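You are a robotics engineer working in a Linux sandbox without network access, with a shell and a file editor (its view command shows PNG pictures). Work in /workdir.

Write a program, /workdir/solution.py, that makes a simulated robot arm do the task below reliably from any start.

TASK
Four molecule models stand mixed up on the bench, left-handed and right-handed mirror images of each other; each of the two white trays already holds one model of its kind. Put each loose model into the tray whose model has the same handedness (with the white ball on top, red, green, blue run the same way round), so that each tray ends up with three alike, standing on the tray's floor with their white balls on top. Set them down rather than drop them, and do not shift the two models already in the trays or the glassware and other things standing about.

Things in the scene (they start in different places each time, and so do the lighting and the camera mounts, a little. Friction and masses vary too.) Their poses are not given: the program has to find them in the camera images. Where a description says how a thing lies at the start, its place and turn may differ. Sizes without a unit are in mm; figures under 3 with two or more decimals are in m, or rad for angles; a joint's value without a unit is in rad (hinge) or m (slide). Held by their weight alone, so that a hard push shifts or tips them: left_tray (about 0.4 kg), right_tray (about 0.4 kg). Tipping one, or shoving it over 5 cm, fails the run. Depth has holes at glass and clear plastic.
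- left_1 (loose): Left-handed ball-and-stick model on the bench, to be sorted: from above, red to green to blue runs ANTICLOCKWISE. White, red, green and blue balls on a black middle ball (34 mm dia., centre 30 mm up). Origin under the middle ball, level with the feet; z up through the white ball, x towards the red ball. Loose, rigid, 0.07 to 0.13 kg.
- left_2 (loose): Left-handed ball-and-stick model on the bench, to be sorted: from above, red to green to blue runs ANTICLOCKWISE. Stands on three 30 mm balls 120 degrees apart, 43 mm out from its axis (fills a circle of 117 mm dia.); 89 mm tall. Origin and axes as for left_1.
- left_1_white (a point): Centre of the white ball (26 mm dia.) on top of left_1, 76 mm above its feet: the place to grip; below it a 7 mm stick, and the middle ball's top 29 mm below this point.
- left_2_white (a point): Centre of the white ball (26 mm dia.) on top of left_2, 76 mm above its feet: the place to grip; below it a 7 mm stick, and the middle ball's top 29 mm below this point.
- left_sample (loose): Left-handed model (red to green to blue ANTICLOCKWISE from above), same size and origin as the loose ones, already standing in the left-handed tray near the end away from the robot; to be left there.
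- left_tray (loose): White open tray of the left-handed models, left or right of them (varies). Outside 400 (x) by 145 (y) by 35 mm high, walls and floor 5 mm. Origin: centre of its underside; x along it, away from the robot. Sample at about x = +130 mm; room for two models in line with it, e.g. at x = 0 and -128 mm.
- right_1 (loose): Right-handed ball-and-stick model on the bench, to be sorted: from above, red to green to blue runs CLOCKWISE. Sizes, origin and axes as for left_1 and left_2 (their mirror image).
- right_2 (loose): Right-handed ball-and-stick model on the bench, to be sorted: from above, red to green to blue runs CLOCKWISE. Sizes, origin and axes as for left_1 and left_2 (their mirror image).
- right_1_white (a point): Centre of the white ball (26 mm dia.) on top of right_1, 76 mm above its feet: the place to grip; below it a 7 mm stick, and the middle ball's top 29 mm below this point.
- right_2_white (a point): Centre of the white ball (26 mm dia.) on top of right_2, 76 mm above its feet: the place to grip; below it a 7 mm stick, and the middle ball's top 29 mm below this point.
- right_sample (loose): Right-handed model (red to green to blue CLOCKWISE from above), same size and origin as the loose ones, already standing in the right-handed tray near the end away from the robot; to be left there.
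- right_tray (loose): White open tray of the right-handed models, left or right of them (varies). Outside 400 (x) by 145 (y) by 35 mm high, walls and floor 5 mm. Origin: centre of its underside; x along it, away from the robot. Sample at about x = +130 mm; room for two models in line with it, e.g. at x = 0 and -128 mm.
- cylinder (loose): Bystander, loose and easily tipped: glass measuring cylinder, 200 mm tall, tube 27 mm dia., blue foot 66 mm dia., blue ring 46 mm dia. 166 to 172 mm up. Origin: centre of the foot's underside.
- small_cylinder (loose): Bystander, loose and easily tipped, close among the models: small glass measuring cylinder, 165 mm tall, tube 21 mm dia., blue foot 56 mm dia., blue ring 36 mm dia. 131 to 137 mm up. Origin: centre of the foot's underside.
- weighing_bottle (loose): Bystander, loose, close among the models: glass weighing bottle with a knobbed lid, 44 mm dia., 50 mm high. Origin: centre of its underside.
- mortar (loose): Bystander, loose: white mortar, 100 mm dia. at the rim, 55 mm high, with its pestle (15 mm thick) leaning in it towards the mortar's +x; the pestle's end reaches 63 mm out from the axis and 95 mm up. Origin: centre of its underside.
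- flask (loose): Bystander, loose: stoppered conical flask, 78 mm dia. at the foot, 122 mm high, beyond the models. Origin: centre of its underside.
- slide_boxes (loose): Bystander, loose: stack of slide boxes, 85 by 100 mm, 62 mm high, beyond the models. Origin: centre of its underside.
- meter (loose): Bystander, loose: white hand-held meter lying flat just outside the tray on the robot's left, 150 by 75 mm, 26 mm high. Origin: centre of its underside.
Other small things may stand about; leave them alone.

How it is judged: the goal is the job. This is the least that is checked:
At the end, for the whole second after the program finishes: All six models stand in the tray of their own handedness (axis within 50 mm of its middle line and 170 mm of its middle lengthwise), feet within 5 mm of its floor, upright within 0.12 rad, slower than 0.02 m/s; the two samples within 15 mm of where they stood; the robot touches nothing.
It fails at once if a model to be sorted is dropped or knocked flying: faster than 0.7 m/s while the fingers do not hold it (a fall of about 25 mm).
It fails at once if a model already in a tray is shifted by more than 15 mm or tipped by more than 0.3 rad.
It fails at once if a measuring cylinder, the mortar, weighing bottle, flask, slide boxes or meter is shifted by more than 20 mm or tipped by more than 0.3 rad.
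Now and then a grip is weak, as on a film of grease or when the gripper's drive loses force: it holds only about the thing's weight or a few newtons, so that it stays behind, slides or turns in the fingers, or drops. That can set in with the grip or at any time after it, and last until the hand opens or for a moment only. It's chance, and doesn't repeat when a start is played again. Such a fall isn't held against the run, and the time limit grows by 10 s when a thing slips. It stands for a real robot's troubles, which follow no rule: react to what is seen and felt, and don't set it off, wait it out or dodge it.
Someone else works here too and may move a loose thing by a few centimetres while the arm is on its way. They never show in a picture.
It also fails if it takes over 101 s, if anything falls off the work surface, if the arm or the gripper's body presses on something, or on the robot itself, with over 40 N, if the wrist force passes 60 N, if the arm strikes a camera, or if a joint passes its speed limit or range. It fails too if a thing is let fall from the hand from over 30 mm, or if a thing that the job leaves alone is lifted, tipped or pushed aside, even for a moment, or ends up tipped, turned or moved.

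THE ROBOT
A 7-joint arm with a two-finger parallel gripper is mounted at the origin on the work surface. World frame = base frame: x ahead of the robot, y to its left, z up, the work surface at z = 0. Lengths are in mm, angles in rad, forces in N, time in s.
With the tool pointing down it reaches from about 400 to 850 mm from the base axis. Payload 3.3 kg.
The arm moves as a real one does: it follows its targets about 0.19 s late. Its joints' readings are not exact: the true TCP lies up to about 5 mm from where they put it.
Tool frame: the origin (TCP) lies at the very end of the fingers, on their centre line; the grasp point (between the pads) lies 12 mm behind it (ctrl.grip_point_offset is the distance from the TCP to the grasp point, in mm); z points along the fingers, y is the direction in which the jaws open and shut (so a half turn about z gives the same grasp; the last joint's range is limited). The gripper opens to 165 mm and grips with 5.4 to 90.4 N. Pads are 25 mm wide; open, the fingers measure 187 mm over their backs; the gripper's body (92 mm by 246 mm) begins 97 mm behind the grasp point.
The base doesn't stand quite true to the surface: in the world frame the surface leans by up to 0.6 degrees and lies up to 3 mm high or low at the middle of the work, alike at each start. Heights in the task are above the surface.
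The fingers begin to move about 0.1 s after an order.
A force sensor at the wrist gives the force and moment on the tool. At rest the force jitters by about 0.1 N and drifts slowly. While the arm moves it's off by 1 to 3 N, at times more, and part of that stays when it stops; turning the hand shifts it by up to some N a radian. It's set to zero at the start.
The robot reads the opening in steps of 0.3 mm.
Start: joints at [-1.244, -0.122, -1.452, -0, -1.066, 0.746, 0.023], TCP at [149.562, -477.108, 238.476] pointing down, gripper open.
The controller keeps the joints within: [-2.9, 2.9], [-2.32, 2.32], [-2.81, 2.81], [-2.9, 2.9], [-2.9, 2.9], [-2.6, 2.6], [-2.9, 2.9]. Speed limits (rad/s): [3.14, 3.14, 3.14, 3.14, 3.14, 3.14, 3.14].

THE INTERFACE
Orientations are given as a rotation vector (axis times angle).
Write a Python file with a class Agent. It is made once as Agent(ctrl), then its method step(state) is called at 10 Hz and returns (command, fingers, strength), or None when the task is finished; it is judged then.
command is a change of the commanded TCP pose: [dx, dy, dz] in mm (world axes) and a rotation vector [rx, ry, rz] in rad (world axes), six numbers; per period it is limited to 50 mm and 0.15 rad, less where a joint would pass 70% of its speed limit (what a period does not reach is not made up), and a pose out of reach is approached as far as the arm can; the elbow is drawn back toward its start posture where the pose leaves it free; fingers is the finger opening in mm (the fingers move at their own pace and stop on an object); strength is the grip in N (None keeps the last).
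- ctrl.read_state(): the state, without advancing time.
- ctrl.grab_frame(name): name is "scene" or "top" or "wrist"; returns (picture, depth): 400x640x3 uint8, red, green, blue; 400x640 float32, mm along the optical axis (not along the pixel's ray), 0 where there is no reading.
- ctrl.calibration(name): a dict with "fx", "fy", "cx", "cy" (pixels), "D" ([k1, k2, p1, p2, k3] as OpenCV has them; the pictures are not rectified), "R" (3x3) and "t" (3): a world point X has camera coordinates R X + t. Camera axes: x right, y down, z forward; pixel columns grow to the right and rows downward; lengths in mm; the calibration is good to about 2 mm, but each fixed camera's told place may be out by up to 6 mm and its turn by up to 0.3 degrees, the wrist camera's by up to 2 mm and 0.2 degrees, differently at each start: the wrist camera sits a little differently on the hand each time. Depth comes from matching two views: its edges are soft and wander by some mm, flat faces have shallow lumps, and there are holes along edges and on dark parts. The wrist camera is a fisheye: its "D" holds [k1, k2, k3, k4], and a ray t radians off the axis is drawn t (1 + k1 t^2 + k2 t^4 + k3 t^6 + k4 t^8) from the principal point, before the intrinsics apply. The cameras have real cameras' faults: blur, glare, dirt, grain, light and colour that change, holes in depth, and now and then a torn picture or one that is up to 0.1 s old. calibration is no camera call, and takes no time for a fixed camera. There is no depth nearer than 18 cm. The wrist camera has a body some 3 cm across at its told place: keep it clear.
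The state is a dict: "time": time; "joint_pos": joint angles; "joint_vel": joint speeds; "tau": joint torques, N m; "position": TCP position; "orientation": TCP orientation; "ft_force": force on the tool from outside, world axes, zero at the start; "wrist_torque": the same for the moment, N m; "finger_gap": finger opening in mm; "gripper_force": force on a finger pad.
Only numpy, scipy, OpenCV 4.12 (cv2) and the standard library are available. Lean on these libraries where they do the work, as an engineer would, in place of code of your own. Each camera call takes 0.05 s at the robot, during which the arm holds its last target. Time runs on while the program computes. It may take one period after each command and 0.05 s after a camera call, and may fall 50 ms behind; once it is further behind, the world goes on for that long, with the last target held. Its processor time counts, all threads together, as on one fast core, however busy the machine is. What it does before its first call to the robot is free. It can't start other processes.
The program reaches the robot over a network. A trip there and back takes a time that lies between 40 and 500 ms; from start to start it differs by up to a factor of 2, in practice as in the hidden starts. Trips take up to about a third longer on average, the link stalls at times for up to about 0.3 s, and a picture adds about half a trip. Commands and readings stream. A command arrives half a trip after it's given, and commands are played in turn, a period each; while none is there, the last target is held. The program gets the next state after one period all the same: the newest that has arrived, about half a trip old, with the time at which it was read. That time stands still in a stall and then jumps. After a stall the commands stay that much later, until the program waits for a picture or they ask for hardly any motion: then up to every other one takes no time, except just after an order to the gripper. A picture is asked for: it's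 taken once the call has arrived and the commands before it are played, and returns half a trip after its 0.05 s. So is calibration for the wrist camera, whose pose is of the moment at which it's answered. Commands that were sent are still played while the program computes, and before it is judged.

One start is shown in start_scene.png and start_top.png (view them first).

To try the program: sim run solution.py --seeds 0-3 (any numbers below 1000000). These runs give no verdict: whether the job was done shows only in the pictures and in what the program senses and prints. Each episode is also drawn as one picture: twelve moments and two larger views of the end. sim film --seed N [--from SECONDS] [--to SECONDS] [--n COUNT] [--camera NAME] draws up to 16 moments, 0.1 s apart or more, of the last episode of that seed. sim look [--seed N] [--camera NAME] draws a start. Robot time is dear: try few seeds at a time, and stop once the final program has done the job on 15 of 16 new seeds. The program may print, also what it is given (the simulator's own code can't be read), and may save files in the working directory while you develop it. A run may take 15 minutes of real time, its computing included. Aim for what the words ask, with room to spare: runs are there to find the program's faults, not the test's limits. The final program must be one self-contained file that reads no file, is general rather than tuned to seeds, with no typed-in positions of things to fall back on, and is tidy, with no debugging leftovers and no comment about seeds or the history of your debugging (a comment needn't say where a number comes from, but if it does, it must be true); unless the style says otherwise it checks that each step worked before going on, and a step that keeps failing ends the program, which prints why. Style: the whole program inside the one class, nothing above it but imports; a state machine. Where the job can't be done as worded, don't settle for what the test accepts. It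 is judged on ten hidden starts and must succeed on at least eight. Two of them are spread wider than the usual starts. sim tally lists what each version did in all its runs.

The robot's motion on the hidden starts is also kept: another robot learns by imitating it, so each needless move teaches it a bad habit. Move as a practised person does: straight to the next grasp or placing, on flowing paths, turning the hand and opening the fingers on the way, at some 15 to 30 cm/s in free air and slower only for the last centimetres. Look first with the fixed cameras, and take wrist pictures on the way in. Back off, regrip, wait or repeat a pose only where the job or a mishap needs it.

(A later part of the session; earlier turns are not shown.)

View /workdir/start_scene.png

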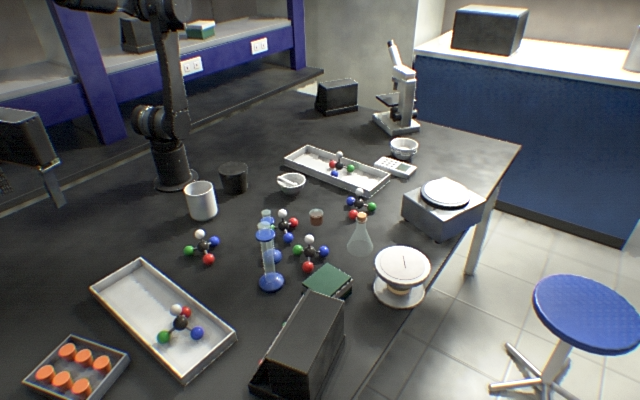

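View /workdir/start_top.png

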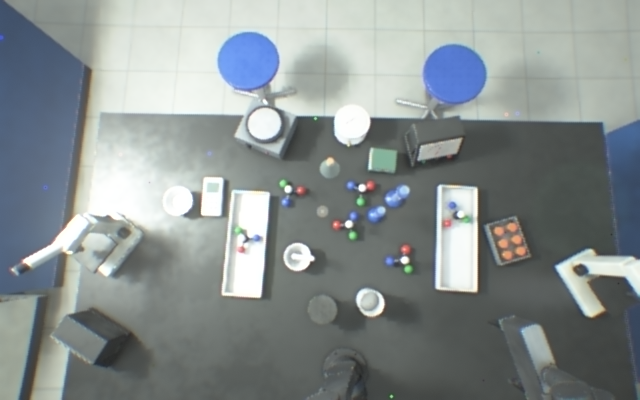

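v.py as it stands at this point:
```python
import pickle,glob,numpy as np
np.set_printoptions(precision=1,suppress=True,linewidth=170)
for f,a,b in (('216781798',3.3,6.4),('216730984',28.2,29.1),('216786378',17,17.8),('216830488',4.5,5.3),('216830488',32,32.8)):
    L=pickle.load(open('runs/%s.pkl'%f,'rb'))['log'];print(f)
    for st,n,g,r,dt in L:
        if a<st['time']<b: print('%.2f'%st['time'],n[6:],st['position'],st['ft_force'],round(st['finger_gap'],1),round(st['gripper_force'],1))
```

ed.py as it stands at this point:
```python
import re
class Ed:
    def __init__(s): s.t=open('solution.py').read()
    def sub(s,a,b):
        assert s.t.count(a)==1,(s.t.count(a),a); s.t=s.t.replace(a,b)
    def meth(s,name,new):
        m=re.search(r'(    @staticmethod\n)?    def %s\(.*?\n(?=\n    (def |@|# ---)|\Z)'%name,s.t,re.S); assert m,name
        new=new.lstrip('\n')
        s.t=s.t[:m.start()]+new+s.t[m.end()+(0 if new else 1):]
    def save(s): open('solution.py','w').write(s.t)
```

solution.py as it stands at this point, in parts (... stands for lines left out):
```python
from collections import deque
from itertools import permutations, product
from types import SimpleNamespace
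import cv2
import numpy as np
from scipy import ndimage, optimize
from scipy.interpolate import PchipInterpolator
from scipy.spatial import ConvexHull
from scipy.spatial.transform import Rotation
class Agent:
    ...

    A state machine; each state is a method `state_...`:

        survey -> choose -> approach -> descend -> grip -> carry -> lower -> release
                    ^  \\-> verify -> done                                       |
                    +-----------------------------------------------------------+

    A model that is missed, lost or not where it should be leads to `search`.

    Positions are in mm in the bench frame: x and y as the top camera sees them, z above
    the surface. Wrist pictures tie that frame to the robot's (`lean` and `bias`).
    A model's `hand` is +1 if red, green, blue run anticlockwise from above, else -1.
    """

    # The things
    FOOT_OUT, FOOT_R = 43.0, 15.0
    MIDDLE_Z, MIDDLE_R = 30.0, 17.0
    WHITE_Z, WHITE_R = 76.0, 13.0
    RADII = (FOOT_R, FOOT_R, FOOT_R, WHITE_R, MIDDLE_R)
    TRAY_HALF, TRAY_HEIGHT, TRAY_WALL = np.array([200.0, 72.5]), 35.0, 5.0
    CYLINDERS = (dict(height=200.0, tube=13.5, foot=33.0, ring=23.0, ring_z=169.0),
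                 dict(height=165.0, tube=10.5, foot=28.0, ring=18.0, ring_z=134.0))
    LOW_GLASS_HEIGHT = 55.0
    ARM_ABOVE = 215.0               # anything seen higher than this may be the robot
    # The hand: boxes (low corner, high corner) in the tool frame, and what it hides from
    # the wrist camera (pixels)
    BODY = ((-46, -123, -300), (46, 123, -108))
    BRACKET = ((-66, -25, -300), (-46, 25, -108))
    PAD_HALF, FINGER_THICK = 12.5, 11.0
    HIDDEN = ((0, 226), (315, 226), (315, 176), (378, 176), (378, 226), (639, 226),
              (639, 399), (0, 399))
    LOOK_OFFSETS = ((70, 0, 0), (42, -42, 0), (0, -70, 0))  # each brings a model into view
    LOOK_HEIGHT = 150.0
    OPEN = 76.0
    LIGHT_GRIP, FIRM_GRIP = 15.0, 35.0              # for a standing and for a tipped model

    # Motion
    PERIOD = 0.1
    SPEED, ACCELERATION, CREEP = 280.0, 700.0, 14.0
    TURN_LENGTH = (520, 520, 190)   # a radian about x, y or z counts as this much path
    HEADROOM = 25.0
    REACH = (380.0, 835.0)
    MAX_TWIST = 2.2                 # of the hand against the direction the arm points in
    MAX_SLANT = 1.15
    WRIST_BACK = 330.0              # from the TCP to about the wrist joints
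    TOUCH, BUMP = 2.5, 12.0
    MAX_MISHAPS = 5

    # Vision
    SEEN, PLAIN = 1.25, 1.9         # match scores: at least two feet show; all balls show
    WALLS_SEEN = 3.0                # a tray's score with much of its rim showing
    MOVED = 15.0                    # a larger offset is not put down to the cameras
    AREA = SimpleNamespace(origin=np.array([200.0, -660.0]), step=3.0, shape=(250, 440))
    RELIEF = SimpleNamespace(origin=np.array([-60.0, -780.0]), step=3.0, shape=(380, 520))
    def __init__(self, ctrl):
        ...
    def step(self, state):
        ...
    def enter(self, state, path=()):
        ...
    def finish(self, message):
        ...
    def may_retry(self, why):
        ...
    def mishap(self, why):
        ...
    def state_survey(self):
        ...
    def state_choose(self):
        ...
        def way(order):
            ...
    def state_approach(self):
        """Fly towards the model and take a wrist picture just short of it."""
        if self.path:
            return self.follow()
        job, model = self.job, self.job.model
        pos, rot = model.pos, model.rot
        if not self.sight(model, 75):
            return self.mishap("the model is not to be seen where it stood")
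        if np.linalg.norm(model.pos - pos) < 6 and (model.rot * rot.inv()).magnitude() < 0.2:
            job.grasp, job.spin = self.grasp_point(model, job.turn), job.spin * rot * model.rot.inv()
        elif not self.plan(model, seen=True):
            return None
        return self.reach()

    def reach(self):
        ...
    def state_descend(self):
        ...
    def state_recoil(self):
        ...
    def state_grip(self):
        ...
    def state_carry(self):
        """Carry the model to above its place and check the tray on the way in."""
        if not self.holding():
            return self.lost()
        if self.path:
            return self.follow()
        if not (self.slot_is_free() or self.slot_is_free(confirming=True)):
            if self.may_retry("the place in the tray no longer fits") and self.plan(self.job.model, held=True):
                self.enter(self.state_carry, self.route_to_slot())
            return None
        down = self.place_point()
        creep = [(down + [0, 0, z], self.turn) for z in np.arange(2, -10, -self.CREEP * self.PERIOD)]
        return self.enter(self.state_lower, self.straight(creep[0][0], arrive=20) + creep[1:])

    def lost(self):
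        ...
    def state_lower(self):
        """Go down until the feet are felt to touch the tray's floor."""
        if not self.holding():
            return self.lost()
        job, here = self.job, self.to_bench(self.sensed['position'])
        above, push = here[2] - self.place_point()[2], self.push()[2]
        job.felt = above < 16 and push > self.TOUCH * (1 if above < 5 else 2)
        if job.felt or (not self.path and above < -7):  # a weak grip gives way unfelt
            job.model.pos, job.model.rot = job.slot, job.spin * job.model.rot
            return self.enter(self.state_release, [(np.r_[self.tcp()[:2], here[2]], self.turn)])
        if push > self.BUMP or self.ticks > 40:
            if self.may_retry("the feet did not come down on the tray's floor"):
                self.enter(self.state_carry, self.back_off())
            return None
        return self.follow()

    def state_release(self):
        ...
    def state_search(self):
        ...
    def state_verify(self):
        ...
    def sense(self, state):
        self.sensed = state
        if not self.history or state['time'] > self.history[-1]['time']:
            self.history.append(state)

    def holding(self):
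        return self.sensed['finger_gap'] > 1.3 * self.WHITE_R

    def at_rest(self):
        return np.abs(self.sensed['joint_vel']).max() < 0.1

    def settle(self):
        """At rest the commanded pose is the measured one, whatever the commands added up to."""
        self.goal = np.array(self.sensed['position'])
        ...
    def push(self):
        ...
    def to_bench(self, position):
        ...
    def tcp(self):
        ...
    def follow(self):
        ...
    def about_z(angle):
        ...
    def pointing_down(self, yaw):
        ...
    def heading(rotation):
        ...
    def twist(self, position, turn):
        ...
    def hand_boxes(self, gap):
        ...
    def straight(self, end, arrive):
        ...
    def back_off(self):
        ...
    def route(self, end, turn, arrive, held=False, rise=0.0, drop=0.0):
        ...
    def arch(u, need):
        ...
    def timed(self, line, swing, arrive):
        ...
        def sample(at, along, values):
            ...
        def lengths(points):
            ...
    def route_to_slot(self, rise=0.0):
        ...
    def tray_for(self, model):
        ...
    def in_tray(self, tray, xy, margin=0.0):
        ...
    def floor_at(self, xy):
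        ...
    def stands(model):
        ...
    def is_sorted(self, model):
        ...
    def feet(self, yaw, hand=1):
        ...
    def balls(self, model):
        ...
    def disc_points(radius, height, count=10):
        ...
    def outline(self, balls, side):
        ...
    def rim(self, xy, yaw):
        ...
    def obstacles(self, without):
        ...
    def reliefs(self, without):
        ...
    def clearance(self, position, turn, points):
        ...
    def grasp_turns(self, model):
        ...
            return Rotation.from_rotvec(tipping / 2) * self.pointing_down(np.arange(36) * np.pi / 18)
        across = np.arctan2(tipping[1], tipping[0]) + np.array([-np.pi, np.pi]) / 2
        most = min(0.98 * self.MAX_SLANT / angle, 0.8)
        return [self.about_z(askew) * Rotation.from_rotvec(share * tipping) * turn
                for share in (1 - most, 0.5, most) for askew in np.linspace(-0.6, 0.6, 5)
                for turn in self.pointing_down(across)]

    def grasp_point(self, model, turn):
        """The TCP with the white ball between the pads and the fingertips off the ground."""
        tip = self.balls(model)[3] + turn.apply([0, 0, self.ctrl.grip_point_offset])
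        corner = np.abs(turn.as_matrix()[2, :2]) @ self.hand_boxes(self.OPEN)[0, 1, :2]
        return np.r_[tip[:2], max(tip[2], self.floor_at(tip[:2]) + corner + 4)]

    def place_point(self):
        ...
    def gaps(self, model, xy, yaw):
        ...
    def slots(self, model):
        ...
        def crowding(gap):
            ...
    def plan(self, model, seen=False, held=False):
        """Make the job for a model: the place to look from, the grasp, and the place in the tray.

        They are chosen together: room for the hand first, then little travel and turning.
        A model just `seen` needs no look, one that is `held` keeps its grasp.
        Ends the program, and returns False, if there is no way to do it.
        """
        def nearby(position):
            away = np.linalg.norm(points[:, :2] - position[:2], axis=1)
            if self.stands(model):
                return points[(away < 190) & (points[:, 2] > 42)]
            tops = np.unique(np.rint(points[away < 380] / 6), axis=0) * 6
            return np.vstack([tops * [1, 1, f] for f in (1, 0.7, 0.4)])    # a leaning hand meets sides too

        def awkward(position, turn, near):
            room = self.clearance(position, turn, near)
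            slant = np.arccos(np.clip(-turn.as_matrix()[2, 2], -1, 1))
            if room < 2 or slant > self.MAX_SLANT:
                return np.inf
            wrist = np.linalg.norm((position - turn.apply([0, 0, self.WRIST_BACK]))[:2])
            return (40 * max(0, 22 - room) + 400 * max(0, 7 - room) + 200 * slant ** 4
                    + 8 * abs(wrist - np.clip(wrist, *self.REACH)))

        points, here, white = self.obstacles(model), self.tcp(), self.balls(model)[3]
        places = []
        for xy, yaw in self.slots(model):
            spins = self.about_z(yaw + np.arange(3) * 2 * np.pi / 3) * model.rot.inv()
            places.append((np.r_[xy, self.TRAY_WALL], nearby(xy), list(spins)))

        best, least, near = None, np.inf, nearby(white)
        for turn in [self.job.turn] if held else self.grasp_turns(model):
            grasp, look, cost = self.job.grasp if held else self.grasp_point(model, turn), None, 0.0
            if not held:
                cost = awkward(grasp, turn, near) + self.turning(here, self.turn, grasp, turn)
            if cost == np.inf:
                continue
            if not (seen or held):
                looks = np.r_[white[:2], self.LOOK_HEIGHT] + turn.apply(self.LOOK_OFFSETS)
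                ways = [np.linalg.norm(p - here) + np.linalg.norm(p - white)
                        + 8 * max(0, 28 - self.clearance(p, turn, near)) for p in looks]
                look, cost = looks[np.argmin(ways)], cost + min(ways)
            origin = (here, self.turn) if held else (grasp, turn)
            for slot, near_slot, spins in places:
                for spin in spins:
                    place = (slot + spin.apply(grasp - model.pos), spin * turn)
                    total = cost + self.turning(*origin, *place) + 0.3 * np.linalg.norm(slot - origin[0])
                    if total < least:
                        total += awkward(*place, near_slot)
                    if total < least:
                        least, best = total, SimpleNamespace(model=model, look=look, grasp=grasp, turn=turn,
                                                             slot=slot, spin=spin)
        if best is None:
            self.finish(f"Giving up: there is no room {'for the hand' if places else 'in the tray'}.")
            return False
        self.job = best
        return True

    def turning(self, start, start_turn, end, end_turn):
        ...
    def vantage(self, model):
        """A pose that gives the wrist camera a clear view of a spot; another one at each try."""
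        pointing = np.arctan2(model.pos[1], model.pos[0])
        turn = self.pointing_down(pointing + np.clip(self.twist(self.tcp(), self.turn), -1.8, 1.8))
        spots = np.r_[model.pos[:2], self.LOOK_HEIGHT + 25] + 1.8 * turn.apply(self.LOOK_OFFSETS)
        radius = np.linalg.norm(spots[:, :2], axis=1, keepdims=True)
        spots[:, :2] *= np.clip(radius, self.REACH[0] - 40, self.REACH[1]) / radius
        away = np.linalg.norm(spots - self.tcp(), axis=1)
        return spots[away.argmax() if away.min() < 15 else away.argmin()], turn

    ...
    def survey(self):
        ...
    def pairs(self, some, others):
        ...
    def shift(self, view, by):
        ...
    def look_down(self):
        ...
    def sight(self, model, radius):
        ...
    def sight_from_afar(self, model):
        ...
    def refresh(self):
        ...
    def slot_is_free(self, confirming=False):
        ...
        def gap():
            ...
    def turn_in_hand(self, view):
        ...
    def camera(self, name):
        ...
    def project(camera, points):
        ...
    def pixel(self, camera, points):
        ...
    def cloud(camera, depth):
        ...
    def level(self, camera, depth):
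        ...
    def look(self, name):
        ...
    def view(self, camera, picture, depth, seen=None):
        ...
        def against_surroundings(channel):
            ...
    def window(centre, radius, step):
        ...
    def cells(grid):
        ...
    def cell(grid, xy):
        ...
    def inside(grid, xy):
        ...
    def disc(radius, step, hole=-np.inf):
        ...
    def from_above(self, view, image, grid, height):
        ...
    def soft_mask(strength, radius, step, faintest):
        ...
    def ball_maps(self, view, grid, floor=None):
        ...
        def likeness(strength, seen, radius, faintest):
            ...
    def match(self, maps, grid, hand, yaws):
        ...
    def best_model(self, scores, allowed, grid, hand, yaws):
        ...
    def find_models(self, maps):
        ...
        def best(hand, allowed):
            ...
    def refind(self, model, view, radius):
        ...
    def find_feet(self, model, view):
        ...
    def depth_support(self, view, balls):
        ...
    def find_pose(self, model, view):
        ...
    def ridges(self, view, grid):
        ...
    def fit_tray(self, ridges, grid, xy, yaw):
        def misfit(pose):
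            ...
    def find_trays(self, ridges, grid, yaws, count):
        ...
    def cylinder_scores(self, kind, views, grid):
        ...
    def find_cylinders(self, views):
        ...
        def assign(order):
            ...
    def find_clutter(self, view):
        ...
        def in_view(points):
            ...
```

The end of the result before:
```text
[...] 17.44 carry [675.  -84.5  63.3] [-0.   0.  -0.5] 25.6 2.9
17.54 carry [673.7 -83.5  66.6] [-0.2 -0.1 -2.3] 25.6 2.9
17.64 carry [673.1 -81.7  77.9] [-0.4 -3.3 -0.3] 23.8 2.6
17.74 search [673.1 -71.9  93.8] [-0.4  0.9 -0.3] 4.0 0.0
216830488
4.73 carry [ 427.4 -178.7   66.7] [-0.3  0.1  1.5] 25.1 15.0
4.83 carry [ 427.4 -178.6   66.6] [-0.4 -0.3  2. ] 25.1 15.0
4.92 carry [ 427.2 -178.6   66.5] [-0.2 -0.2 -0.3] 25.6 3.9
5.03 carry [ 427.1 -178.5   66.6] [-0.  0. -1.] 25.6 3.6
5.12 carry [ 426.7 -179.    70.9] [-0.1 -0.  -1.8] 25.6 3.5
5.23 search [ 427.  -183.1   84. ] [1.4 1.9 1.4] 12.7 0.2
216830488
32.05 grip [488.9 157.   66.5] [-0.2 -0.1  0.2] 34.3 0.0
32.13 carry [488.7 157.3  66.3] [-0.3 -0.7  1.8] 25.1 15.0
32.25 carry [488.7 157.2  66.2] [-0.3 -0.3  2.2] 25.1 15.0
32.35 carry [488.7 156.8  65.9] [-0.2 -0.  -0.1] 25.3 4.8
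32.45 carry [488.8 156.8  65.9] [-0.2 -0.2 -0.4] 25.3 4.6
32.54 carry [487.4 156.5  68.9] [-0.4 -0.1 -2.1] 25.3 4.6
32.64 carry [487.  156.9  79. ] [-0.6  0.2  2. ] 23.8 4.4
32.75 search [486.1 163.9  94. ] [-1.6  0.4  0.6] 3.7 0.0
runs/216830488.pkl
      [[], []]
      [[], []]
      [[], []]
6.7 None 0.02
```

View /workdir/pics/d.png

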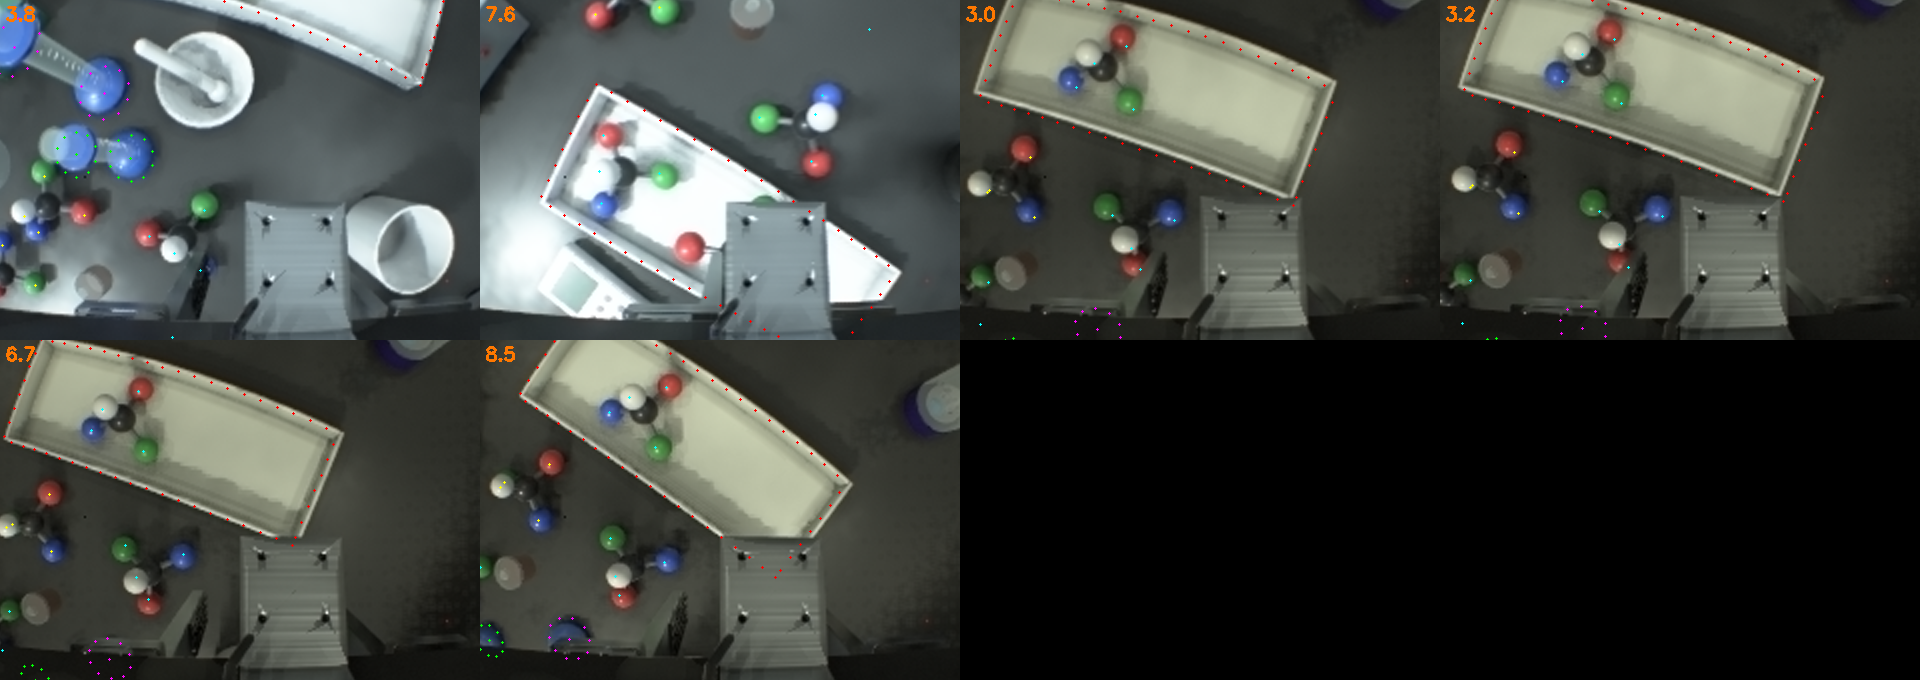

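```bash
cd /workdir; cat > v.py <<'E'
import pickle,glob,numpy as np,cv2
np.set_printoptions(precision=1,suppress=True,linewidth=170)
for f,a,b in (('216781798',6.4,7.7),('216781798',11.5,13.3)):
    L=pickle.load(open('runs/%s.pkl'%f,'rb'))['log'];print(f)
    for st,n,g,r,dt in L:
        if a<st['time']<b: print('%.2f'%st['time'],n[6:],st['position'],st['ft_force'],round(st['finger_gap'],1),round(st['gripper_force'],1))
d=pickle.load(open('runs/216830488.pkl','rb'));ims=[]
for fr in d['frames']:
    if fr['name']=='wrist' and 6<fr['state']['time']<9.3:
        im,z=fr['frame'];v=cv2.applyColorMap(np.clip((z-250)*1.5,0,255).astype('u1'),cv2.COLORMAP_TURBO);v[z==0]=0
        ims.append(cv2.resize(v[80:250,200:440],None,fx=2,fy=2,interpolation=0))
cv2.imwrite('pics/d.png',np.hstack(ims))
for f in sorted(glob.glob('runs/*.pkl')):
    L=pickle.load(open(f,'rb'))['log'];print(f,[(round(l[0]['time'],1),round(l[0]['gripper_force'],1)) for p,l in zip(L,L[2:]) if p[1]==l[1] and l[1] in('state_carry','state_lower') and l[0]['gripper_force']<13])
E
python3 v.py
```

View /workdir/pics/d.png

```text
216781798
6.47 carry [390.6 118.2 162.6] [-0.5 -0.5 -1.3] 25.1 15.0
6.58 carry [384.2 142.2 171.2] [ 0.  -0.8 -0.1] 25.1 15.0
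6.67 carry [381.1 168.2 175.3] [-1.6  1.4 -0.9] 25.1 15.0
6.78 carry [385.1 195.2 174.5] [ 0.3 -0.3 -0.7] 25.1 15.0
6.78 carry [385.1 195.2 174.5] [ 0.3 -0.3 -0.7] 25.1 15.0
6.98 carry [406.5 242.3 166.7] [-0.4  0.  -1.3] 24.0 14.7
7.08 carry [415.  256.4 163.6] [-0.3 -0.4 -1.1] 23.5 14.5
7.18 carry [424.5 270.6 160.4] [-0.8 -0.4 -0.6] 23.5 14.5
7.26 lower [436.1 283.7 158. ] [-0.6  0.4  0.2] 23.5 14.5
216781798
11.58 carry [463.3 180.5  65.4] [-0.   0.1  1.6] 25.1 15.0
11.70 carry [463.3 180.5  65.4] [ 0.1 -0.2  1.9] 25.1 15.0
11.79 carry [463.3 180.4  65.4] [0.  0.2 2. ] 25.1 15.0
11.90 carry [461.1 179.6  68.3] [ 0.2 -0.1 -3.1] 25.1 15.0
12.00 carry [460.4 179.5  79.1] [ 0.4 -0.3 -2.9] 25.1 15.0
12.08 carry [460.4 182.   91.8] [ 0.3  0.7 -1.1] 25.1 15.0
12.19 carry [456.4 189.9 107.3] [ 1.1 -0.3  0. ] 25.1 15.0
12.29 carry [449.8 199.9 117.5] [ 0.1 -0.5  0.1] 25.1 15.0
12.40 carry [440.9 213.  124.1] [ 0.4 -0.1  0.1] 25.1 15.0
12.49 carry [432.6 224.7 127.3] [ 1.2  0.1 -0.6] 25.1 15.0
12.60 carry [422.7 239.1 129.8] [ 0.3  0.5 -1.5] 25.1 15.0
12.69 carry [414.3 251.4 131.6] [ 0.3 -0.3 -0.7] 25.1 15.0
12.79 carry [405.1 264.9 133.5] [ 0.6  0.2 -1.3] 25.1 15.0
12.88 carry [396.6 277.3 135.1] [ 1.1 -0.1 -1.2] 25.1 15.0
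12.99 lower [386.5 291.8 135.8] [-0.5  2.4 -0.7] 25.1 15.0
runs/216730984.pkl [(28.6, 6.4), (28.7, 6.3), (28.8, 6.3), (28.9, 5.8)]
runs/216731001.pkl []
runs/216731004.pkl []
runs/216731010.pkl []
runs/216779073.pkl []
runs/216781798.pkl [(13.5, 9.0)]
runs/216786378.pkl [(17.3, 3.5), (17.4, 2.9), (17.5, 2.9), (17.6, 2.6)]
runs/216800449.pkl [(20.4, 8.3), (20.5, 8.0)]
runs/216822401.pkl []
runs/216830488.pkl [(4.9, 3.9), (5.0, 3.6), (5.1, 3.5), (32.4, 4.8), (32.5, 4.6), (32.5, 4.6), (32.6, 4.4)]
```

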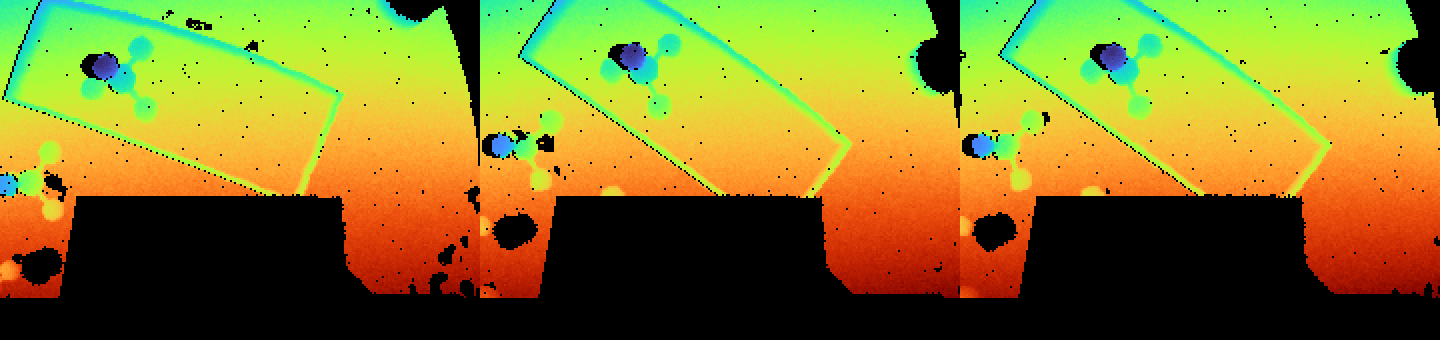

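```bash
cd /workdir; cat > e7.py <<'E'
from ed import Ed
e=Ed()
e.sub('''    LOOK_OFFSETS = ((70, 0, 0), (42, -42, 0), (0, -70, 0))  # each brings a model into view
    LOOK_HEIGHT = 150.0
    OPEN = 76.0
    LIGHT_GRIP, FIRM_GRIP = 15.0, 35.0              # for a standing and for a tipped model
''','''    OPEN = 76.0
    LIGHT_GRIP, FIRM_GRIP = 12.0, 35.0      # for a standing and for a tipped model
    DEEP_GRIP = 17.0                        # fingertips past the white ball's centre

    # Where the hand stands off a model (tool frame) for the wrist camera to see it. A search
    # needs depth too, of which there is none beside the bracket.
    LOOK_OFFSETS, LOOK_HEIGHT = ((70, 0, 0), (42, -42, 0), (15, -66, 0)), 135.0
    SEARCH_OFFSETS, SEARCH_HEIGHT = ((115, 0, 0), (110, -60, 0), (110, 50, 0)), 160.0
''')
e.sub("self.LOOK_HEIGHT + 25] + 1.8 * turn.apply(self.LOOK_OFFSETS)","self.SEARCH_HEIGHT] + turn.apply(self.SEARCH_OFFSETS)")
e.sub("280.0, 700.0, 14.0","280.0, 700.0, 12.0")
e.sub('''            job.grasp, job.spin = self.grasp_point(model, job.turn), job.spin * rot * model.rot.inv()
''','''            job.grasp, job.spin = job.grasp + model.pos - pos, job.spin * rot * model.rot.inv()
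''')
e.sub("def grasp_point(self, model, turn):","def grasp_point(self, model, turn, depth):")
e.sub("turn.apply([0, 0, self.ctrl.grip_point_offset])","turn.apply([0, 0, depth])")
e.sub('''            grasp, look, cost = self.job.grasp if held else self.grasp_point(model, turn), None, 0.0
            if not held:
                cost = awkward(grasp, turn, near) + self.turning(here, self.turn, grasp, turn)
            if cost == np.inf:
                continue
''','''            grasp, cost = (self.job.grasp, 0.0) if held else best_grasp(turn)
            if cost >= least:
                continue
            look = None
''')
e.sub('''        points, here, white = self.obstacles(model)''','''        def best_grasp(turn):
            """A deep grip, unless the hand has more room with the ball nearer the fingertips."""
            cost = self.turning(here, self.turn, white, turn)
            if cost >= least:
                return None, cost
            grasps = [self.grasp_point(model, turn, d) for d in (self.DEEP_GRIP, self.ctrl.grip_point_offset)]
            costs = [awkward(grasps[0], turn, near), awkward(grasps[1], turn, near) + 120]
            return grasps[np.argmin(costs)], cost + min(costs)

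        points, here, white = self.obstacles(model)''')
e.sub("        for turn in [self.job.turn] if held else self.grasp_turns(model):\n","""        turns = [self.job.turn] if held else self.grasp_turns(model)
        for turn in sorted(turns, key=lambda t: (t * self.turn.inv()).magnitude()):
""")
e.sub("slot=slot, spin=spin)","slot=slot, spin=spin, slid=held, felt=False)")
e.sub('''            return self.lost()
        if self.path:
''','''            return self.lost()
        self.job.slid |= self.ticks > 3 and self.grip_gives()
        if self.path:
''')
e.sub('''        down = self.place_point()
        creep = [(down + [0, 0, z], self.turn) for z in np.arange(2, -10, -self.CREEP * self.PERIOD)]
''','''        early = 14 if self.job.slid else 2      # a model that has slid hangs lower
        creep = [(self.place_point() + [0, 0, z], self.turn)
                 for z in np.arange(early, -12, -self.CREEP * self.PERIOD)]
''')
e.sub("above < 16 and","above < self.DEEP_GRIP + 5 and")
e.sub("self.ticks > 40:","self.ticks > 50:")
e.sub('''    def at_rest(''','''    def grip_gives(self):
        """Whether the pads have lost force or the ball has crept to their edge."""
        return (self.sensed['gripper_force'] < 0.85 * self.strength
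                or self.sensed['finger_gap'] < 2 * self.WHITE_R - 1.8)

    def at_rest(''')
e.sub("    MAX_SLANT = 1.15\n","    MAX_SLANT = 1.15                # of the hand against the vertical\n")
e.sub("    TOUCH, BUMP = 2.5, 12.0\n","    TOUCH, BUMP = 2.5, 12.0         # forces: feet on the floor; an unexpected contact\n")
e.sub("    HEADROOM = 25.0\n    REACH = (380.0, 835.0)\n","    HEADROOM = 25.0                 # over whatever is passed\n    REACH = (380.0, 835.0)          # from the base axis\n")
e.sub('''    A model that is missed, lost or not where it should be leads to `search`.
''','''    A model that is missed, lost or not where it should be leads to `search` (after a bump
    by way of `recoil`), and from there to `descend` again.
''')
e.save()
E
python3 e7.py; python3 off.py | cut -c1-100; sed -n '/--- planning/,/--- cameras/p' solution.py; awk 'length>115' solution.py
```

```text
0.7 [2.15  2.052 2.53  2.459 2.404 2.2  ] [6.384 5.764 0.958 0.93 ] 10315 85 16 [[127.0, 0.0], [103.
0.65 [2.26  2.176 2.481 2.479 2.467 2.353] [6.245 5.786 0.947 0.919] 9910 25 20 [[123.0, 4.0], [101.
0.64 [2.336 2.08  2.587 2.582 2.429 2.211] [6.404 6.293 0.911 0.936] 9768 75 18 [[114.0, 0.0], [102.
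0.62 [2.268 2.069 2.484 2.409 2.308 2.212] [6.242 5.935 0.922 0.932] 9864 67 15 [[114.0, -4.0], [107
0.62 [2.098 2.027 2.39  2.317 2.264 1.73 ] [6.517 6.263 0.927 0.898] 10093 8 22 [[126.0, 3.0], [128.
0.6 [2.079 1.982 2.46  2.395 2.282 2.053] [6.619 5.669 0.926 0.939] 9844 64 15 [[128.0, 13.0], [107.
0.6 [2.204 1.893 2.287 2.255 2.161 2.089] [6.358 5.896 0.919 0.824] 10278 28 23 [[83.0, -2.0], [133.
0.61 [2.043 1.974 2.469 2.286 2.099 2.097] [6.44  6.122 0.929 0.75 ] 10364 29 27 [[128.0, 4.0], [29.
0.6 [2.145 2.336 2.478 2.466 2.382 2.311] [6.429 5.991 0.915 0.874] 10286 19 27 [[88.0, 1.0], [68.0,
0.63 [2.27  2.343 2.491 2.334 2.325 2.325] [6.231 6.22  0.935 0.916] 9910 84 16 [[103.0, -13.0], [11
0.61 [1.694 2.307 2.425 2.411 2.361 1.938] [5.468 5.748 0.855 0.819] 9992 18 28 [[89.0, 0.0], [106.0
0.6 [1.188 2.088 2.346 2.268 2.265 1.861] [5.34  5.511 0.901 0.892] 11018 33 24 [[118.0, 6.0], [100.
    # ------------------------------------------------------------------ planning

    def tray_for(self, model):
        return next(t for t in self.trays if t.hand == model.hand)

    def in_tray(self, tray, xy, margin=0.0):
        local = (xy - tray.xy) @ self.about_z(tray.yaw).as_matrix()[:2, :2]
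        return (np.abs(local) < self.TRAY_HALF + margin).all(-1)

    def floor_at(self, xy):
        return self.TRAY_WALL * sum((self.in_tray(t, xy) for t in self.trays), np.zeros(xy.shape[:-1]))

    @staticmethod
    def stands(model):
        return model.rot.as_matrix()[2, 2] > np.cos(0.16)

    def is_sorted(self, model):
        return model.sample or (self.stands(model) and self.in_tray(self.tray_for(model), model.pos[:2], -32))

    def feet(self, yaw, hand=1):
        """Offsets (x, y) of the red, green and blue ball from a standing model's axis."""
        angles = np.add.outer(yaw, hand * 2 * np.pi / 3 * np.arange(3))
        return self.FOOT_OUT * np.stack([np.cos(angles), np.sin(angles)], -1)

    def balls(self, model):
        """Centres of the red, green, blue, white and black ball."""
        local = np.vstack([np.c_[self.feet(0.0, model.hand), [self.FOOT_R] * 3],
                           [[0, 0, self.WHITE_Z], [0, 0, self.MIDDLE_Z]]])
        return model.pos + model.rot.apply(local)

    @staticmethod
    def disc_points(radius, height, count=10):
        angles = np.linspace(0, 2 * np.pi, count, endpoint=False)
        return np.vstack([np.zeros(3), radius * np.c_[np.cos(angles), np.sin(angles), 0 * angles]]) + [0, 0, height]

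    def outline(self, balls, side):
        """Discs that bound a model's balls from below (side -1) or from above (+1)."""
        points = balls[..., None, :] + [self.disc_points(r, side * r) for r in self.RADII]
        return points.reshape(*balls.shape[:-2], -1, 3)

    def rim(self, xy, yaw):
        x, y = self.TRAY_HALF - self.TRAY_WALL / 2
        side, end = np.linspace([-x, y], [x, y], 80), np.linspace([x, -y], [x, y], 30)
        return xy + np.vstack([side, -side, end, -end]) @ self.about_z(yaw).as_matrix()[:2, :2].T

    def obstacles(self, without):
        """Points on everything that stands on the bench, but for the model `without`."""
        parts = [self.clutter] + [self.outline(self.balls(m), +1) for m in self.models if m is not without]
        for c in self.cylinders:
            discs = [(c.foot, 12), (c.tube, c.height)] + [(c.ring, z) for z in np.arange(c.height, 40, -35)]
            parts += [np.r_[c.xy, 0] + self.disc_points(r, z, 20) for r, z in discs]
        parts += [np.insert(self.rim(t.xy, t.yaw), 2, self.TRAY_HEIGHT, axis=1) for t in self.trays]
        return np.vstack(parts)

    def reliefs(self, without):
        """Height maps of the obstacles, grown by a tight and by a wide margin."""
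        points = self.obstacles(without)
        relief = np.zeros(self.RELIEF.shape, np.float32)
        np.maximum.at(relief, self.cell(self.RELIEF, points[:, :2]), points[:, 2].astype(np.float32))
        return [cv2.dilate(relief, np.uint8(self.disc(r, self.RELIEF.step) > 0)) for r in (6, 18)]

    def clearance(self, position, turn, points):
        """Distance from the open hand at a pose to the nearest of the points."""
        boxes = self.hand_boxes(self.OPEN)
        local = ((points - position) @ turn.as_matrix())[:, None]
        outside = np.maximum(np.maximum(boxes[:, 0] - local, local - boxes[:, 1]), 0)
        return np.sqrt(np.einsum('ijk,ijk->ij', outside, outside).min(initial=1e4))

    def grasp_turns(self, model):
        """Tool orientations worth trying. A tipped model is righted by a hand that leans
        one way to grasp it and the other way to set it down."""
        tipping = (model.rot * self.about_z(-self.heading(model.rot))).as_rotvec()
        angle = np.linalg.norm(tipping)
        if angle < 1:
            return Rotation.from_rotvec(tipping / 2) * self.pointing_down(np.arange(36) * np.pi / 18)
        across = np.arctan2(tipping[1], tipping[0]) + np.array([-np.pi, np.pi]) / 2
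        most = min(0.98 * self.MAX_SLANT / angle, 0.8)
        return [self.about_z(askew) * Rotation.from_rotvec(share * tipping) * turn
                for share in (1 - most, 0.5, most) for askew in np.linspace(-0.6, 0.6, 5)
                for turn in self.pointing_down(across)]

    def grasp_point(self, model, turn, depth):
        """The TCP with the white ball between the pads and the fingertips off the ground."""
        tip = self.balls(model)[3] + turn.apply([0, 0, depth])
        corner = np.abs(turn.as_matrix()[2, :2]) @ self.hand_boxes(self.OPEN)[0, 1, :2]
        return np.r_[tip[:2], max(tip[2], self.floor_at(tip[:2]) + corner + 4)]

    def place_point(self):
        return self.job.slot + self.job.spin.apply(self.job.grasp - self.job.model.pos)

    def gaps(self, model, xy, yaw):
        """For poses of a model in its tray: its balls' places, and the gaps round them."""
        tray = self.tray_for(model)
        balls = xy[:, None] + np.pad(self.feet(yaw), ((0, 0), (0, 1), (0, 0)))
        local = (balls - tray.xy) @ self.about_z(tray.yaw).as_matrix()[:2, :2]
        inner = self.TRAY_HALF - self.TRAY_WALL - self.FOOT_R
        gaps = [inner - local.max(1), inner + local.min(1)]
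        for other in self.models:
            if other is not model and self.in_tray(tray, other.pos[:2], 20):
                apart = np.linalg.norm(balls[:, :, None] - self.balls(other)[:, :2], axis=-1)
                gaps.append(apart.min((1, 2)) - 2 * self.FOOT_R)
        return balls, np.column_stack(gaps)

    def slots(self, model):
        """The roomiest places (xy, yaw) in the tray for the models of this kind still to come."""
        def crowding(gap):
            return np.exp(-gap / 6)

        tray = self.tray_for(model)
        x, yaw, y = np.meshgrid(np.arange(-152, 153, 4.0), np.arange(8) * np.pi / 12,
                                np.arange(-20, 21, 4.0), indexing='ij')
        xy = tray.xy + np.c_[x.ravel(), y.ravel()] @ self.about_z(tray.yaw).as_matrix()[:2, :2].T
        yaw = tray.yaw + yaw.ravel()
        balls, gaps = self.gaps(model, xy, yaw)
        cost = crowding(gaps).sum(1) + crowding(self.REACH[1] + 15 - np.linalg.norm(xy, axis=1))
        best = [cost.argmin()]
        if any(m is not model and m.hand == model.hand and not self.is_sorted(m) for m in self.models):
            across = x.shape[2]
            short = cost.reshape(-1, across).argmin(1) + np.arange(0, len(cost), across)
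            short = short[gaps[short].min(1) > 2]
            if len(short):
                spots = (balls[short] @ [1, 1j]).astype(np.complex64).T
                apart = np.min([np.abs(a[:, None] - b) for a in spots for b in spots], axis=0)
                both = cost[short, None] + cost[short] + crowding(apart - 2 * self.FOOT_R)
                best = short[list(np.unravel_index(both.argmin(), both.shape))]
        return [(xy[i], yaw[i]) for i in best if gaps[i].min() > 1]

    def plan(self, model, seen=False, held=False):
        """Make the job for a model: the place to look from, the grasp, and the place in the tray.

        They are chosen together: room for the hand first, then little travel and turning.
        A model just `seen` needs no look, one that is `held` keeps its grasp.
        Ends the program, and returns False, if there is no way to do it.
        """
        def nearby(position):
            away = np.linalg.norm(points[:, :2] - position[:2], axis=1)
            if self.stands(model):
                return points[(away < 190) & (points[:, 2] > 42)]
            tops = np.unique(np.rint(points[away < 380] / 6), axis=0) * 6
            return np.vstack([tops * [1, 1, f] for f in (1, 0.7, 0.4)])    # a leaning hand meets sides too

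        def awkward(position, turn, near):
            room = self.clearance(position, turn, near)
            slant = np.arccos(np.clip(-turn.as_matrix()[2, 2], -1, 1))
            if room < 2 or slant > self.MAX_SLANT:
                return np.inf
            wrist = np.linalg.norm((position - turn.apply([0, 0, self.WRIST_BACK]))[:2])
            return (40 * max(0, 22 - room) + 400 * max(0, 7 - room) + 200 * slant ** 4
                    + 8 * abs(wrist - np.clip(wrist, *self.REACH)))

        def best_grasp(turn):
            """A deep grip, unless the hand has more room with the ball nearer the fingertips."""
            cost = self.turning(here, self.turn, white, turn)
            if cost >= least:
                return None, cost
            grasps = [self.grasp_point(model, turn, d) for d in (self.DEEP_GRIP, self.ctrl.grip_point_offset)]
            costs = [awkward(grasps[0], turn, near), awkward(grasps[1], turn, near) + 120]
            return grasps[np.argmin(costs)], cost + min(costs)

        points, here, white = self.obstacles(model), self.tcp(), self.balls(model)[3]
        places = []
        for xy, yaw in self.slots(model):
            spins = self.about_z(yaw + np.arange(3) * 2 * np.pi / 3) * model.rot.inv()
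            places.append((np.r_[xy, self.TRAY_WALL], nearby(xy), list(spins)))

        best, least, near = None, np.inf, nearby(white)
        turns = [self.job.turn] if held else self.grasp_turns(model)
        for turn in sorted(turns, key=lambda t: (t * self.turn.inv()).magnitude()):
            grasp, cost = (self.job.grasp, 0.0) if held else best_grasp(turn)
            if cost >= least:
                continue
            look = None
            if not (seen or held):
                looks = np.r_[white[:2], self.LOOK_HEIGHT] + turn.apply(self.LOOK_OFFSETS)
                ways = [np.linalg.norm(p - here) + np.linalg.norm(p - white)
                        + 8 * max(0, 28 - self.clearance(p, turn, near)) for p in looks]
                look, cost = looks[np.argmin(ways)], cost + min(ways)
            origin = (here, self.turn) if held else (grasp, turn)
            for slot, near_slot, spins in places:
                for spin in spins:
                    place = (slot + spin.apply(grasp - model.pos), spin * turn)
                    total = cost + self.turning(*origin, *place) + 0.3 * np.linalg.norm(slot - origin[0])
                    if total < least:
                        total += awkward(*place, near_slot)
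                    if total < least:
                        least, best = total, SimpleNamespace(model=model, look=look, grasp=grasp, turn=turn,
                                                             slot=slot, spin=spin, slid=held, felt=False)
        if best is None:
            self.finish(f"Giving up: there is no room {'for the hand' if places else 'in the tray'}.")
            return False
        self.job = best
        return True

    def turning(self, start, start_turn, end, end_turn):
        """The cost of the shortest turn between two poses; infinite if the last joint forbids it."""
        swing = end_turn * start_turn.inv()
        sweep = np.arctan2(end[1], end[0]) - np.arctan2(start[1], start[0])
        twist = self.twist(start, start_turn) + self.heading(swing) - sweep
        return 70 * swing.magnitude() + 12 * abs(twist) if abs(twist) < self.MAX_TWIST else np.inf

    def vantage(self, model):
        """A pose that gives the wrist camera a clear view of a spot; another one at each try."""
        pointing = np.arctan2(model.pos[1], model.pos[0])
        turn = self.pointing_down(pointing + np.clip(self.twist(self.tcp(), self.turn), -1.8, 1.8))
        spots = np.r_[model.pos[:2], self.SEARCH_HEIGHT] + turn.apply(self.SEARCH_OFFSETS)
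        radius = np.linalg.norm(spots[:, :2], axis=1, keepdims=True)
        spots[:, :2] *= np.clip(radius, self.REACH[0] - 40, self.REACH[1]) / radius
        away = np.linalg.norm(spots - self.tcp(), axis=1)
        return spots[away.argmax() if away.min() < 15 else away.argmin()], turn

    # ------------------------------------------------------------------ keeping track of things

    def survey(self):
        """Map the bench. Returns what could not be found, or None."""
        wrist, state = self.camera('wrist'), self.sensed
        wrist.t = wrist.t + wrist.R @ state['position']
        wrist.R = wrist.R @ Rotation.from_rotvec(state['orientation']).as_matrix()
        self.cameras = {'wrist': wrist, 'top': self.camera('top'), 'scene': self.camera('scene')}

        frames, times = {}, [self.ctrl.read_state()['time']]
        for name in ('top', 'scene'):
            frames[name] = self.ctrl.grab_frame(name)
            times.append(self.ctrl.read_state()['time'])
        # A camera call lasts 0.05 s and three half trips; its picture is older than the
        # state that comes with it by the 0.05 s and one of them.
        self.picture_age = 0.05 + np.clip((np.diff(times).min() - 0.05) / 3, 0.02, 0.25)
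        for name, (_, depth) in frames.items():
            self.level(self.cameras[name], depth)
        self.lean = Rotation.from_matrix([self.cameras[n].lean for n in frames]).mean().as_matrix()
        middle = self.cells(self.AREA).mean((0, 1))
        height = np.mean([self.cameras[n].plane @ [*middle, 1] for n in frames])
        self.bias = np.array([0, 0, height - self.lean[2, :2] @ middle])
        top, scene = (self.view(self.cameras[n], *frames[n]) for n in frames)

        self.trays = self.find_trays(self.ridges(top, self.AREA), self.AREA, np.linspace(-0.5, 0.5, 26), 2)
        if min(t.score for t in self.trays) < 1.5:
            return "the two trays cannot be found"

        # Shift the scene camera to agree with the top one; the truth is taken to lie between.
        maps = self.ball_maps(top, self.AREA)
        pairs = [b.pos - a.pos for a, b in self.pairs(self.find_models(maps),
                                                      self.find_models(self.ball_maps(scene, self.AREA)))]
        if pairs:
            shift = np.median(pairs, axis=0)
            scene.t = self.cameras['scene'].t = scene.t + scene.R @ shift
            self.bias += shift / 2

        self.models = self.find_models(0.65 * maps + 0.35 * self.ball_maps(scene, self.AREA))
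        if min(m.score for m in self.models) < 0.9:
            return "not all six models can be found"
        for tray, sample in zip(self.trays, self.models):
            tray.hand, sample.sample = sample.hand, True
        for model in self.models:
            fine = self.refind(model, top, 8)
            if fine.score > self.SEEN:
                model.pos, model.rot = fine.pos, fine.rot

        self.cylinders = self.find_cylinders([top, scene])
        if min(c.score for c in self.cylinders) < 0.3:
            return "the measuring cylinders cannot be found"
        self.clutter = self.find_clutter(top)
        return None

    def pairs(self, some, others):
        return [(a, b) for a in some for b in others
                if min(a.score, b.score) > self.SEEN and np.linalg.norm(a.pos - b.pos) < 35]

    def shift(self, view, by):
        """Put an offset seen in a wrist view down to `bias`, and correct the view too."""
        self.bias = self.bias + self.lean @ by
        view.t, view.points = view.t + view.R @ by, view.points - by.astype(np.float32)

    def look_down(self):
        """A wrist view, with the hand's height corrected by the depth of the bench below it."""
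        view = self.look('wrist')
        points = view.points[::2, ::2][view.solid[::2, ::2]]
        points = points[np.linalg.norm(points[:, :2] - self.tcp()[:2], axis=1) < 170]
        heights = points[:, 2] - self.floor_at(points[:, :2])
        heights = heights[np.abs(heights) < 25]
        if len(heights) > 200:
            heights = heights[np.abs(heights - np.percentile(heights, 40, method='nearest')) < 6]
            self.shift(view, np.array([0, 0, np.median(heights)]))
        return view

    def sight(self, model, radius):
        """Find a standing model with the wrist camera, and correct `bias`.

        A place other than the expected one is believed only when a second picture agrees.
        The neighbours then tell whether the model has moved or the hand is off.
        """
        expected = model.pos
        for _ in range(3):
            view = self.look_down()
            found = self.refind(model, view, radius)
            if found.score > self.SEEN:
                if np.linalg.norm(found.pos - expected) < 6:
                    break
                expected = found.pos
        else:
            return False
        own = found.pos - model.pos
        offsets = [own] if np.linalg.norm(own) < self.MOVED and not model.mishaps else []
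        if np.linalg.norm(own) > 6:
            near = [m for m in self.models if m is not model and np.linalg.norm(m.pos - found.pos) < 260]
            offsets += [b.pos - a.pos for a, b in self.pairs(near, [self.refind(m, view, 20) for m in near])]
        offset = np.median(offsets, axis=0) * [1, 1, 0] if offsets else np.zeros(3)
        self.shift(view, offset)
        model.pos, model.rot = found.pos - offset, found.rot
        return True

    def sight_from_afar(self, model):
        """Ask the fixed cameras. True if they show the model where the wrist camera just failed to."""
        found = max((self.refind(model, self.look(name), 350) for name in ('top', 'scene')),
                    key=lambda m: m.score)
        if found.score < (self.SEEN + self.PLAIN) / 2:
            return False
        moved = np.linalg.norm(found.pos - model.pos)
        model.pos, model.rot = found.pos, found.rot
        return moved < self.MOVED

    def refresh(self):
        """While the fingers move, see from the top whether anything has been shifted."""
        view = self.look('top')
        for model in self.models:
            if model is not self.job.model and not self.is_sorted(model):
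                found = self.refind(model, view, 70)
                if found.score > self.PLAIN and np.linalg.norm(found.pos - model.pos) > 6:
                    model.pos, model.rot = found.pos, found.rot
        for cylinder, other in (self.cylinders, self.cylinders[::-1]):
            grid = self.window(cylinder.xy, 100, 4.0)
            xy = self.cells(grid)
            scores = self.cylinder_scores(vars(cylinder), [view], grid)
            scores *= np.linalg.norm(xy - other.xy, axis=-1) > 45
            if scores.max() > max(0.75, scores[self.cell(grid, cylinder.xy)] + 0.2):
                cylinder.xy = xy[np.unravel_index(scores.argmax(), grid.shape)]
        self.clutter = self.find_clutter(view)
        self.sense(self.ctrl.read_state())

    def slot_is_free(self, confirming=False):
        """Check with a wrist picture that the held model, as it hangs, fits its place.

        A large change fails the check at first; it is taken as real only when `confirming`.
        """
        def gap():
            yaw = self.heading(job.spin * job.model.rot)
            return self.gaps(job.model, job.slot[None, :2], np.array([yaw]))[1].min()

        job, tray = self.job, self.tray_for(self.job.model)
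        planned, height = gap(), self.bias[2]
        view = self.look_down()
        self.bias[2] = height   # taken on the way down, the picture's height holds only for itself

        turned = self.turn_in_hand(view)
        inmates = [m for m in self.models if m is not job.model and self.in_tray(tray, m.pos[:2])]
        seen = [(m, f) for m in inmates if (f := self.refind(m, view, 50)).score > self.SEEN]
        grid = self.window(tray.xy, 270, 3.0)
        ridges = self.ridges(view, grid)
        walls = self.fit_tray(ridges, grid, tray.xy, tray.yaw)
        if walls.score < self.WALLS_SEEN:
            walls = self.find_trays(ridges, grid, tray.yaw + np.linspace(-0.2, 0.2, 11), 1)[0]

        offsets = [f.pos - m.pos for m, f in seen]
        offsets += [np.r_[walls.xy - tray.xy, 0]] if walls.score > self.WALLS_SEEN else []
        small = [o for o in offsets if np.linalg.norm(o) < self.MOVED]
        if (turned or len(small) < len(offsets)) and not confirming:
            return False

        offset = np.mean(small, axis=0) * [1, 1, 0] if small else np.zeros(3)
        self.shift(view, offset / 2)    # the slanting view is no better than what was known
        job.model.rot = job.model.rot * self.about_z(turned)
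        if walls.score > self.WALLS_SEEN and not small:
            tray.xy, tray.yaw = walls.xy, walls.yaw
        for model, found in seen:
            if np.linalg.norm(found.pos - offset - model.pos) < self.MOVED or found.score > self.PLAIN:
                model.pos, model.rot = found.pos - offset, found.rot
        return gap() > min(7, planned - 3)

    def turn_in_hand(self, view):
        """How far the held model has turned on its axis, where its feet clearly show that."""
        job, turns = self.job, np.linspace(-np.pi, np.pi, 91)
        carried = view.turn * job.turn.inv()
        pos = self.to_bench(view.position) + carried.apply(job.model.pos - job.grasp)
        grid = self.window(pos[:2], 75, 2.0)
        maps = self.ball_maps(view, grid, pos[2])
        maps[3] = 0     # the white ball is between the fingers
        scores = self.match(maps, grid, job.model.hand, self.heading(carried * job.model.rot) + turns)
        scores = scores[:, np.linalg.norm(self.cells(grid) - pos[:2], axis=-1) < 7].max(1)
        return turns[scores.argmax()] if scores.max() > max(scores[len(turns) // 2], 0) + 0.45 else 0.0

    # ------------------------------------------------------------------ cameras
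        return np.vstack([np.zeros(3), radius * np.c_[np.cos(angles), np.sin(angles), 0 * angles]]) + [0, 0, height]
            tube = np.mean([self.from_above(view, hole, grid, f * kind['height']) for f in (0.3, 0.6, 0.95)], axis=0)
```

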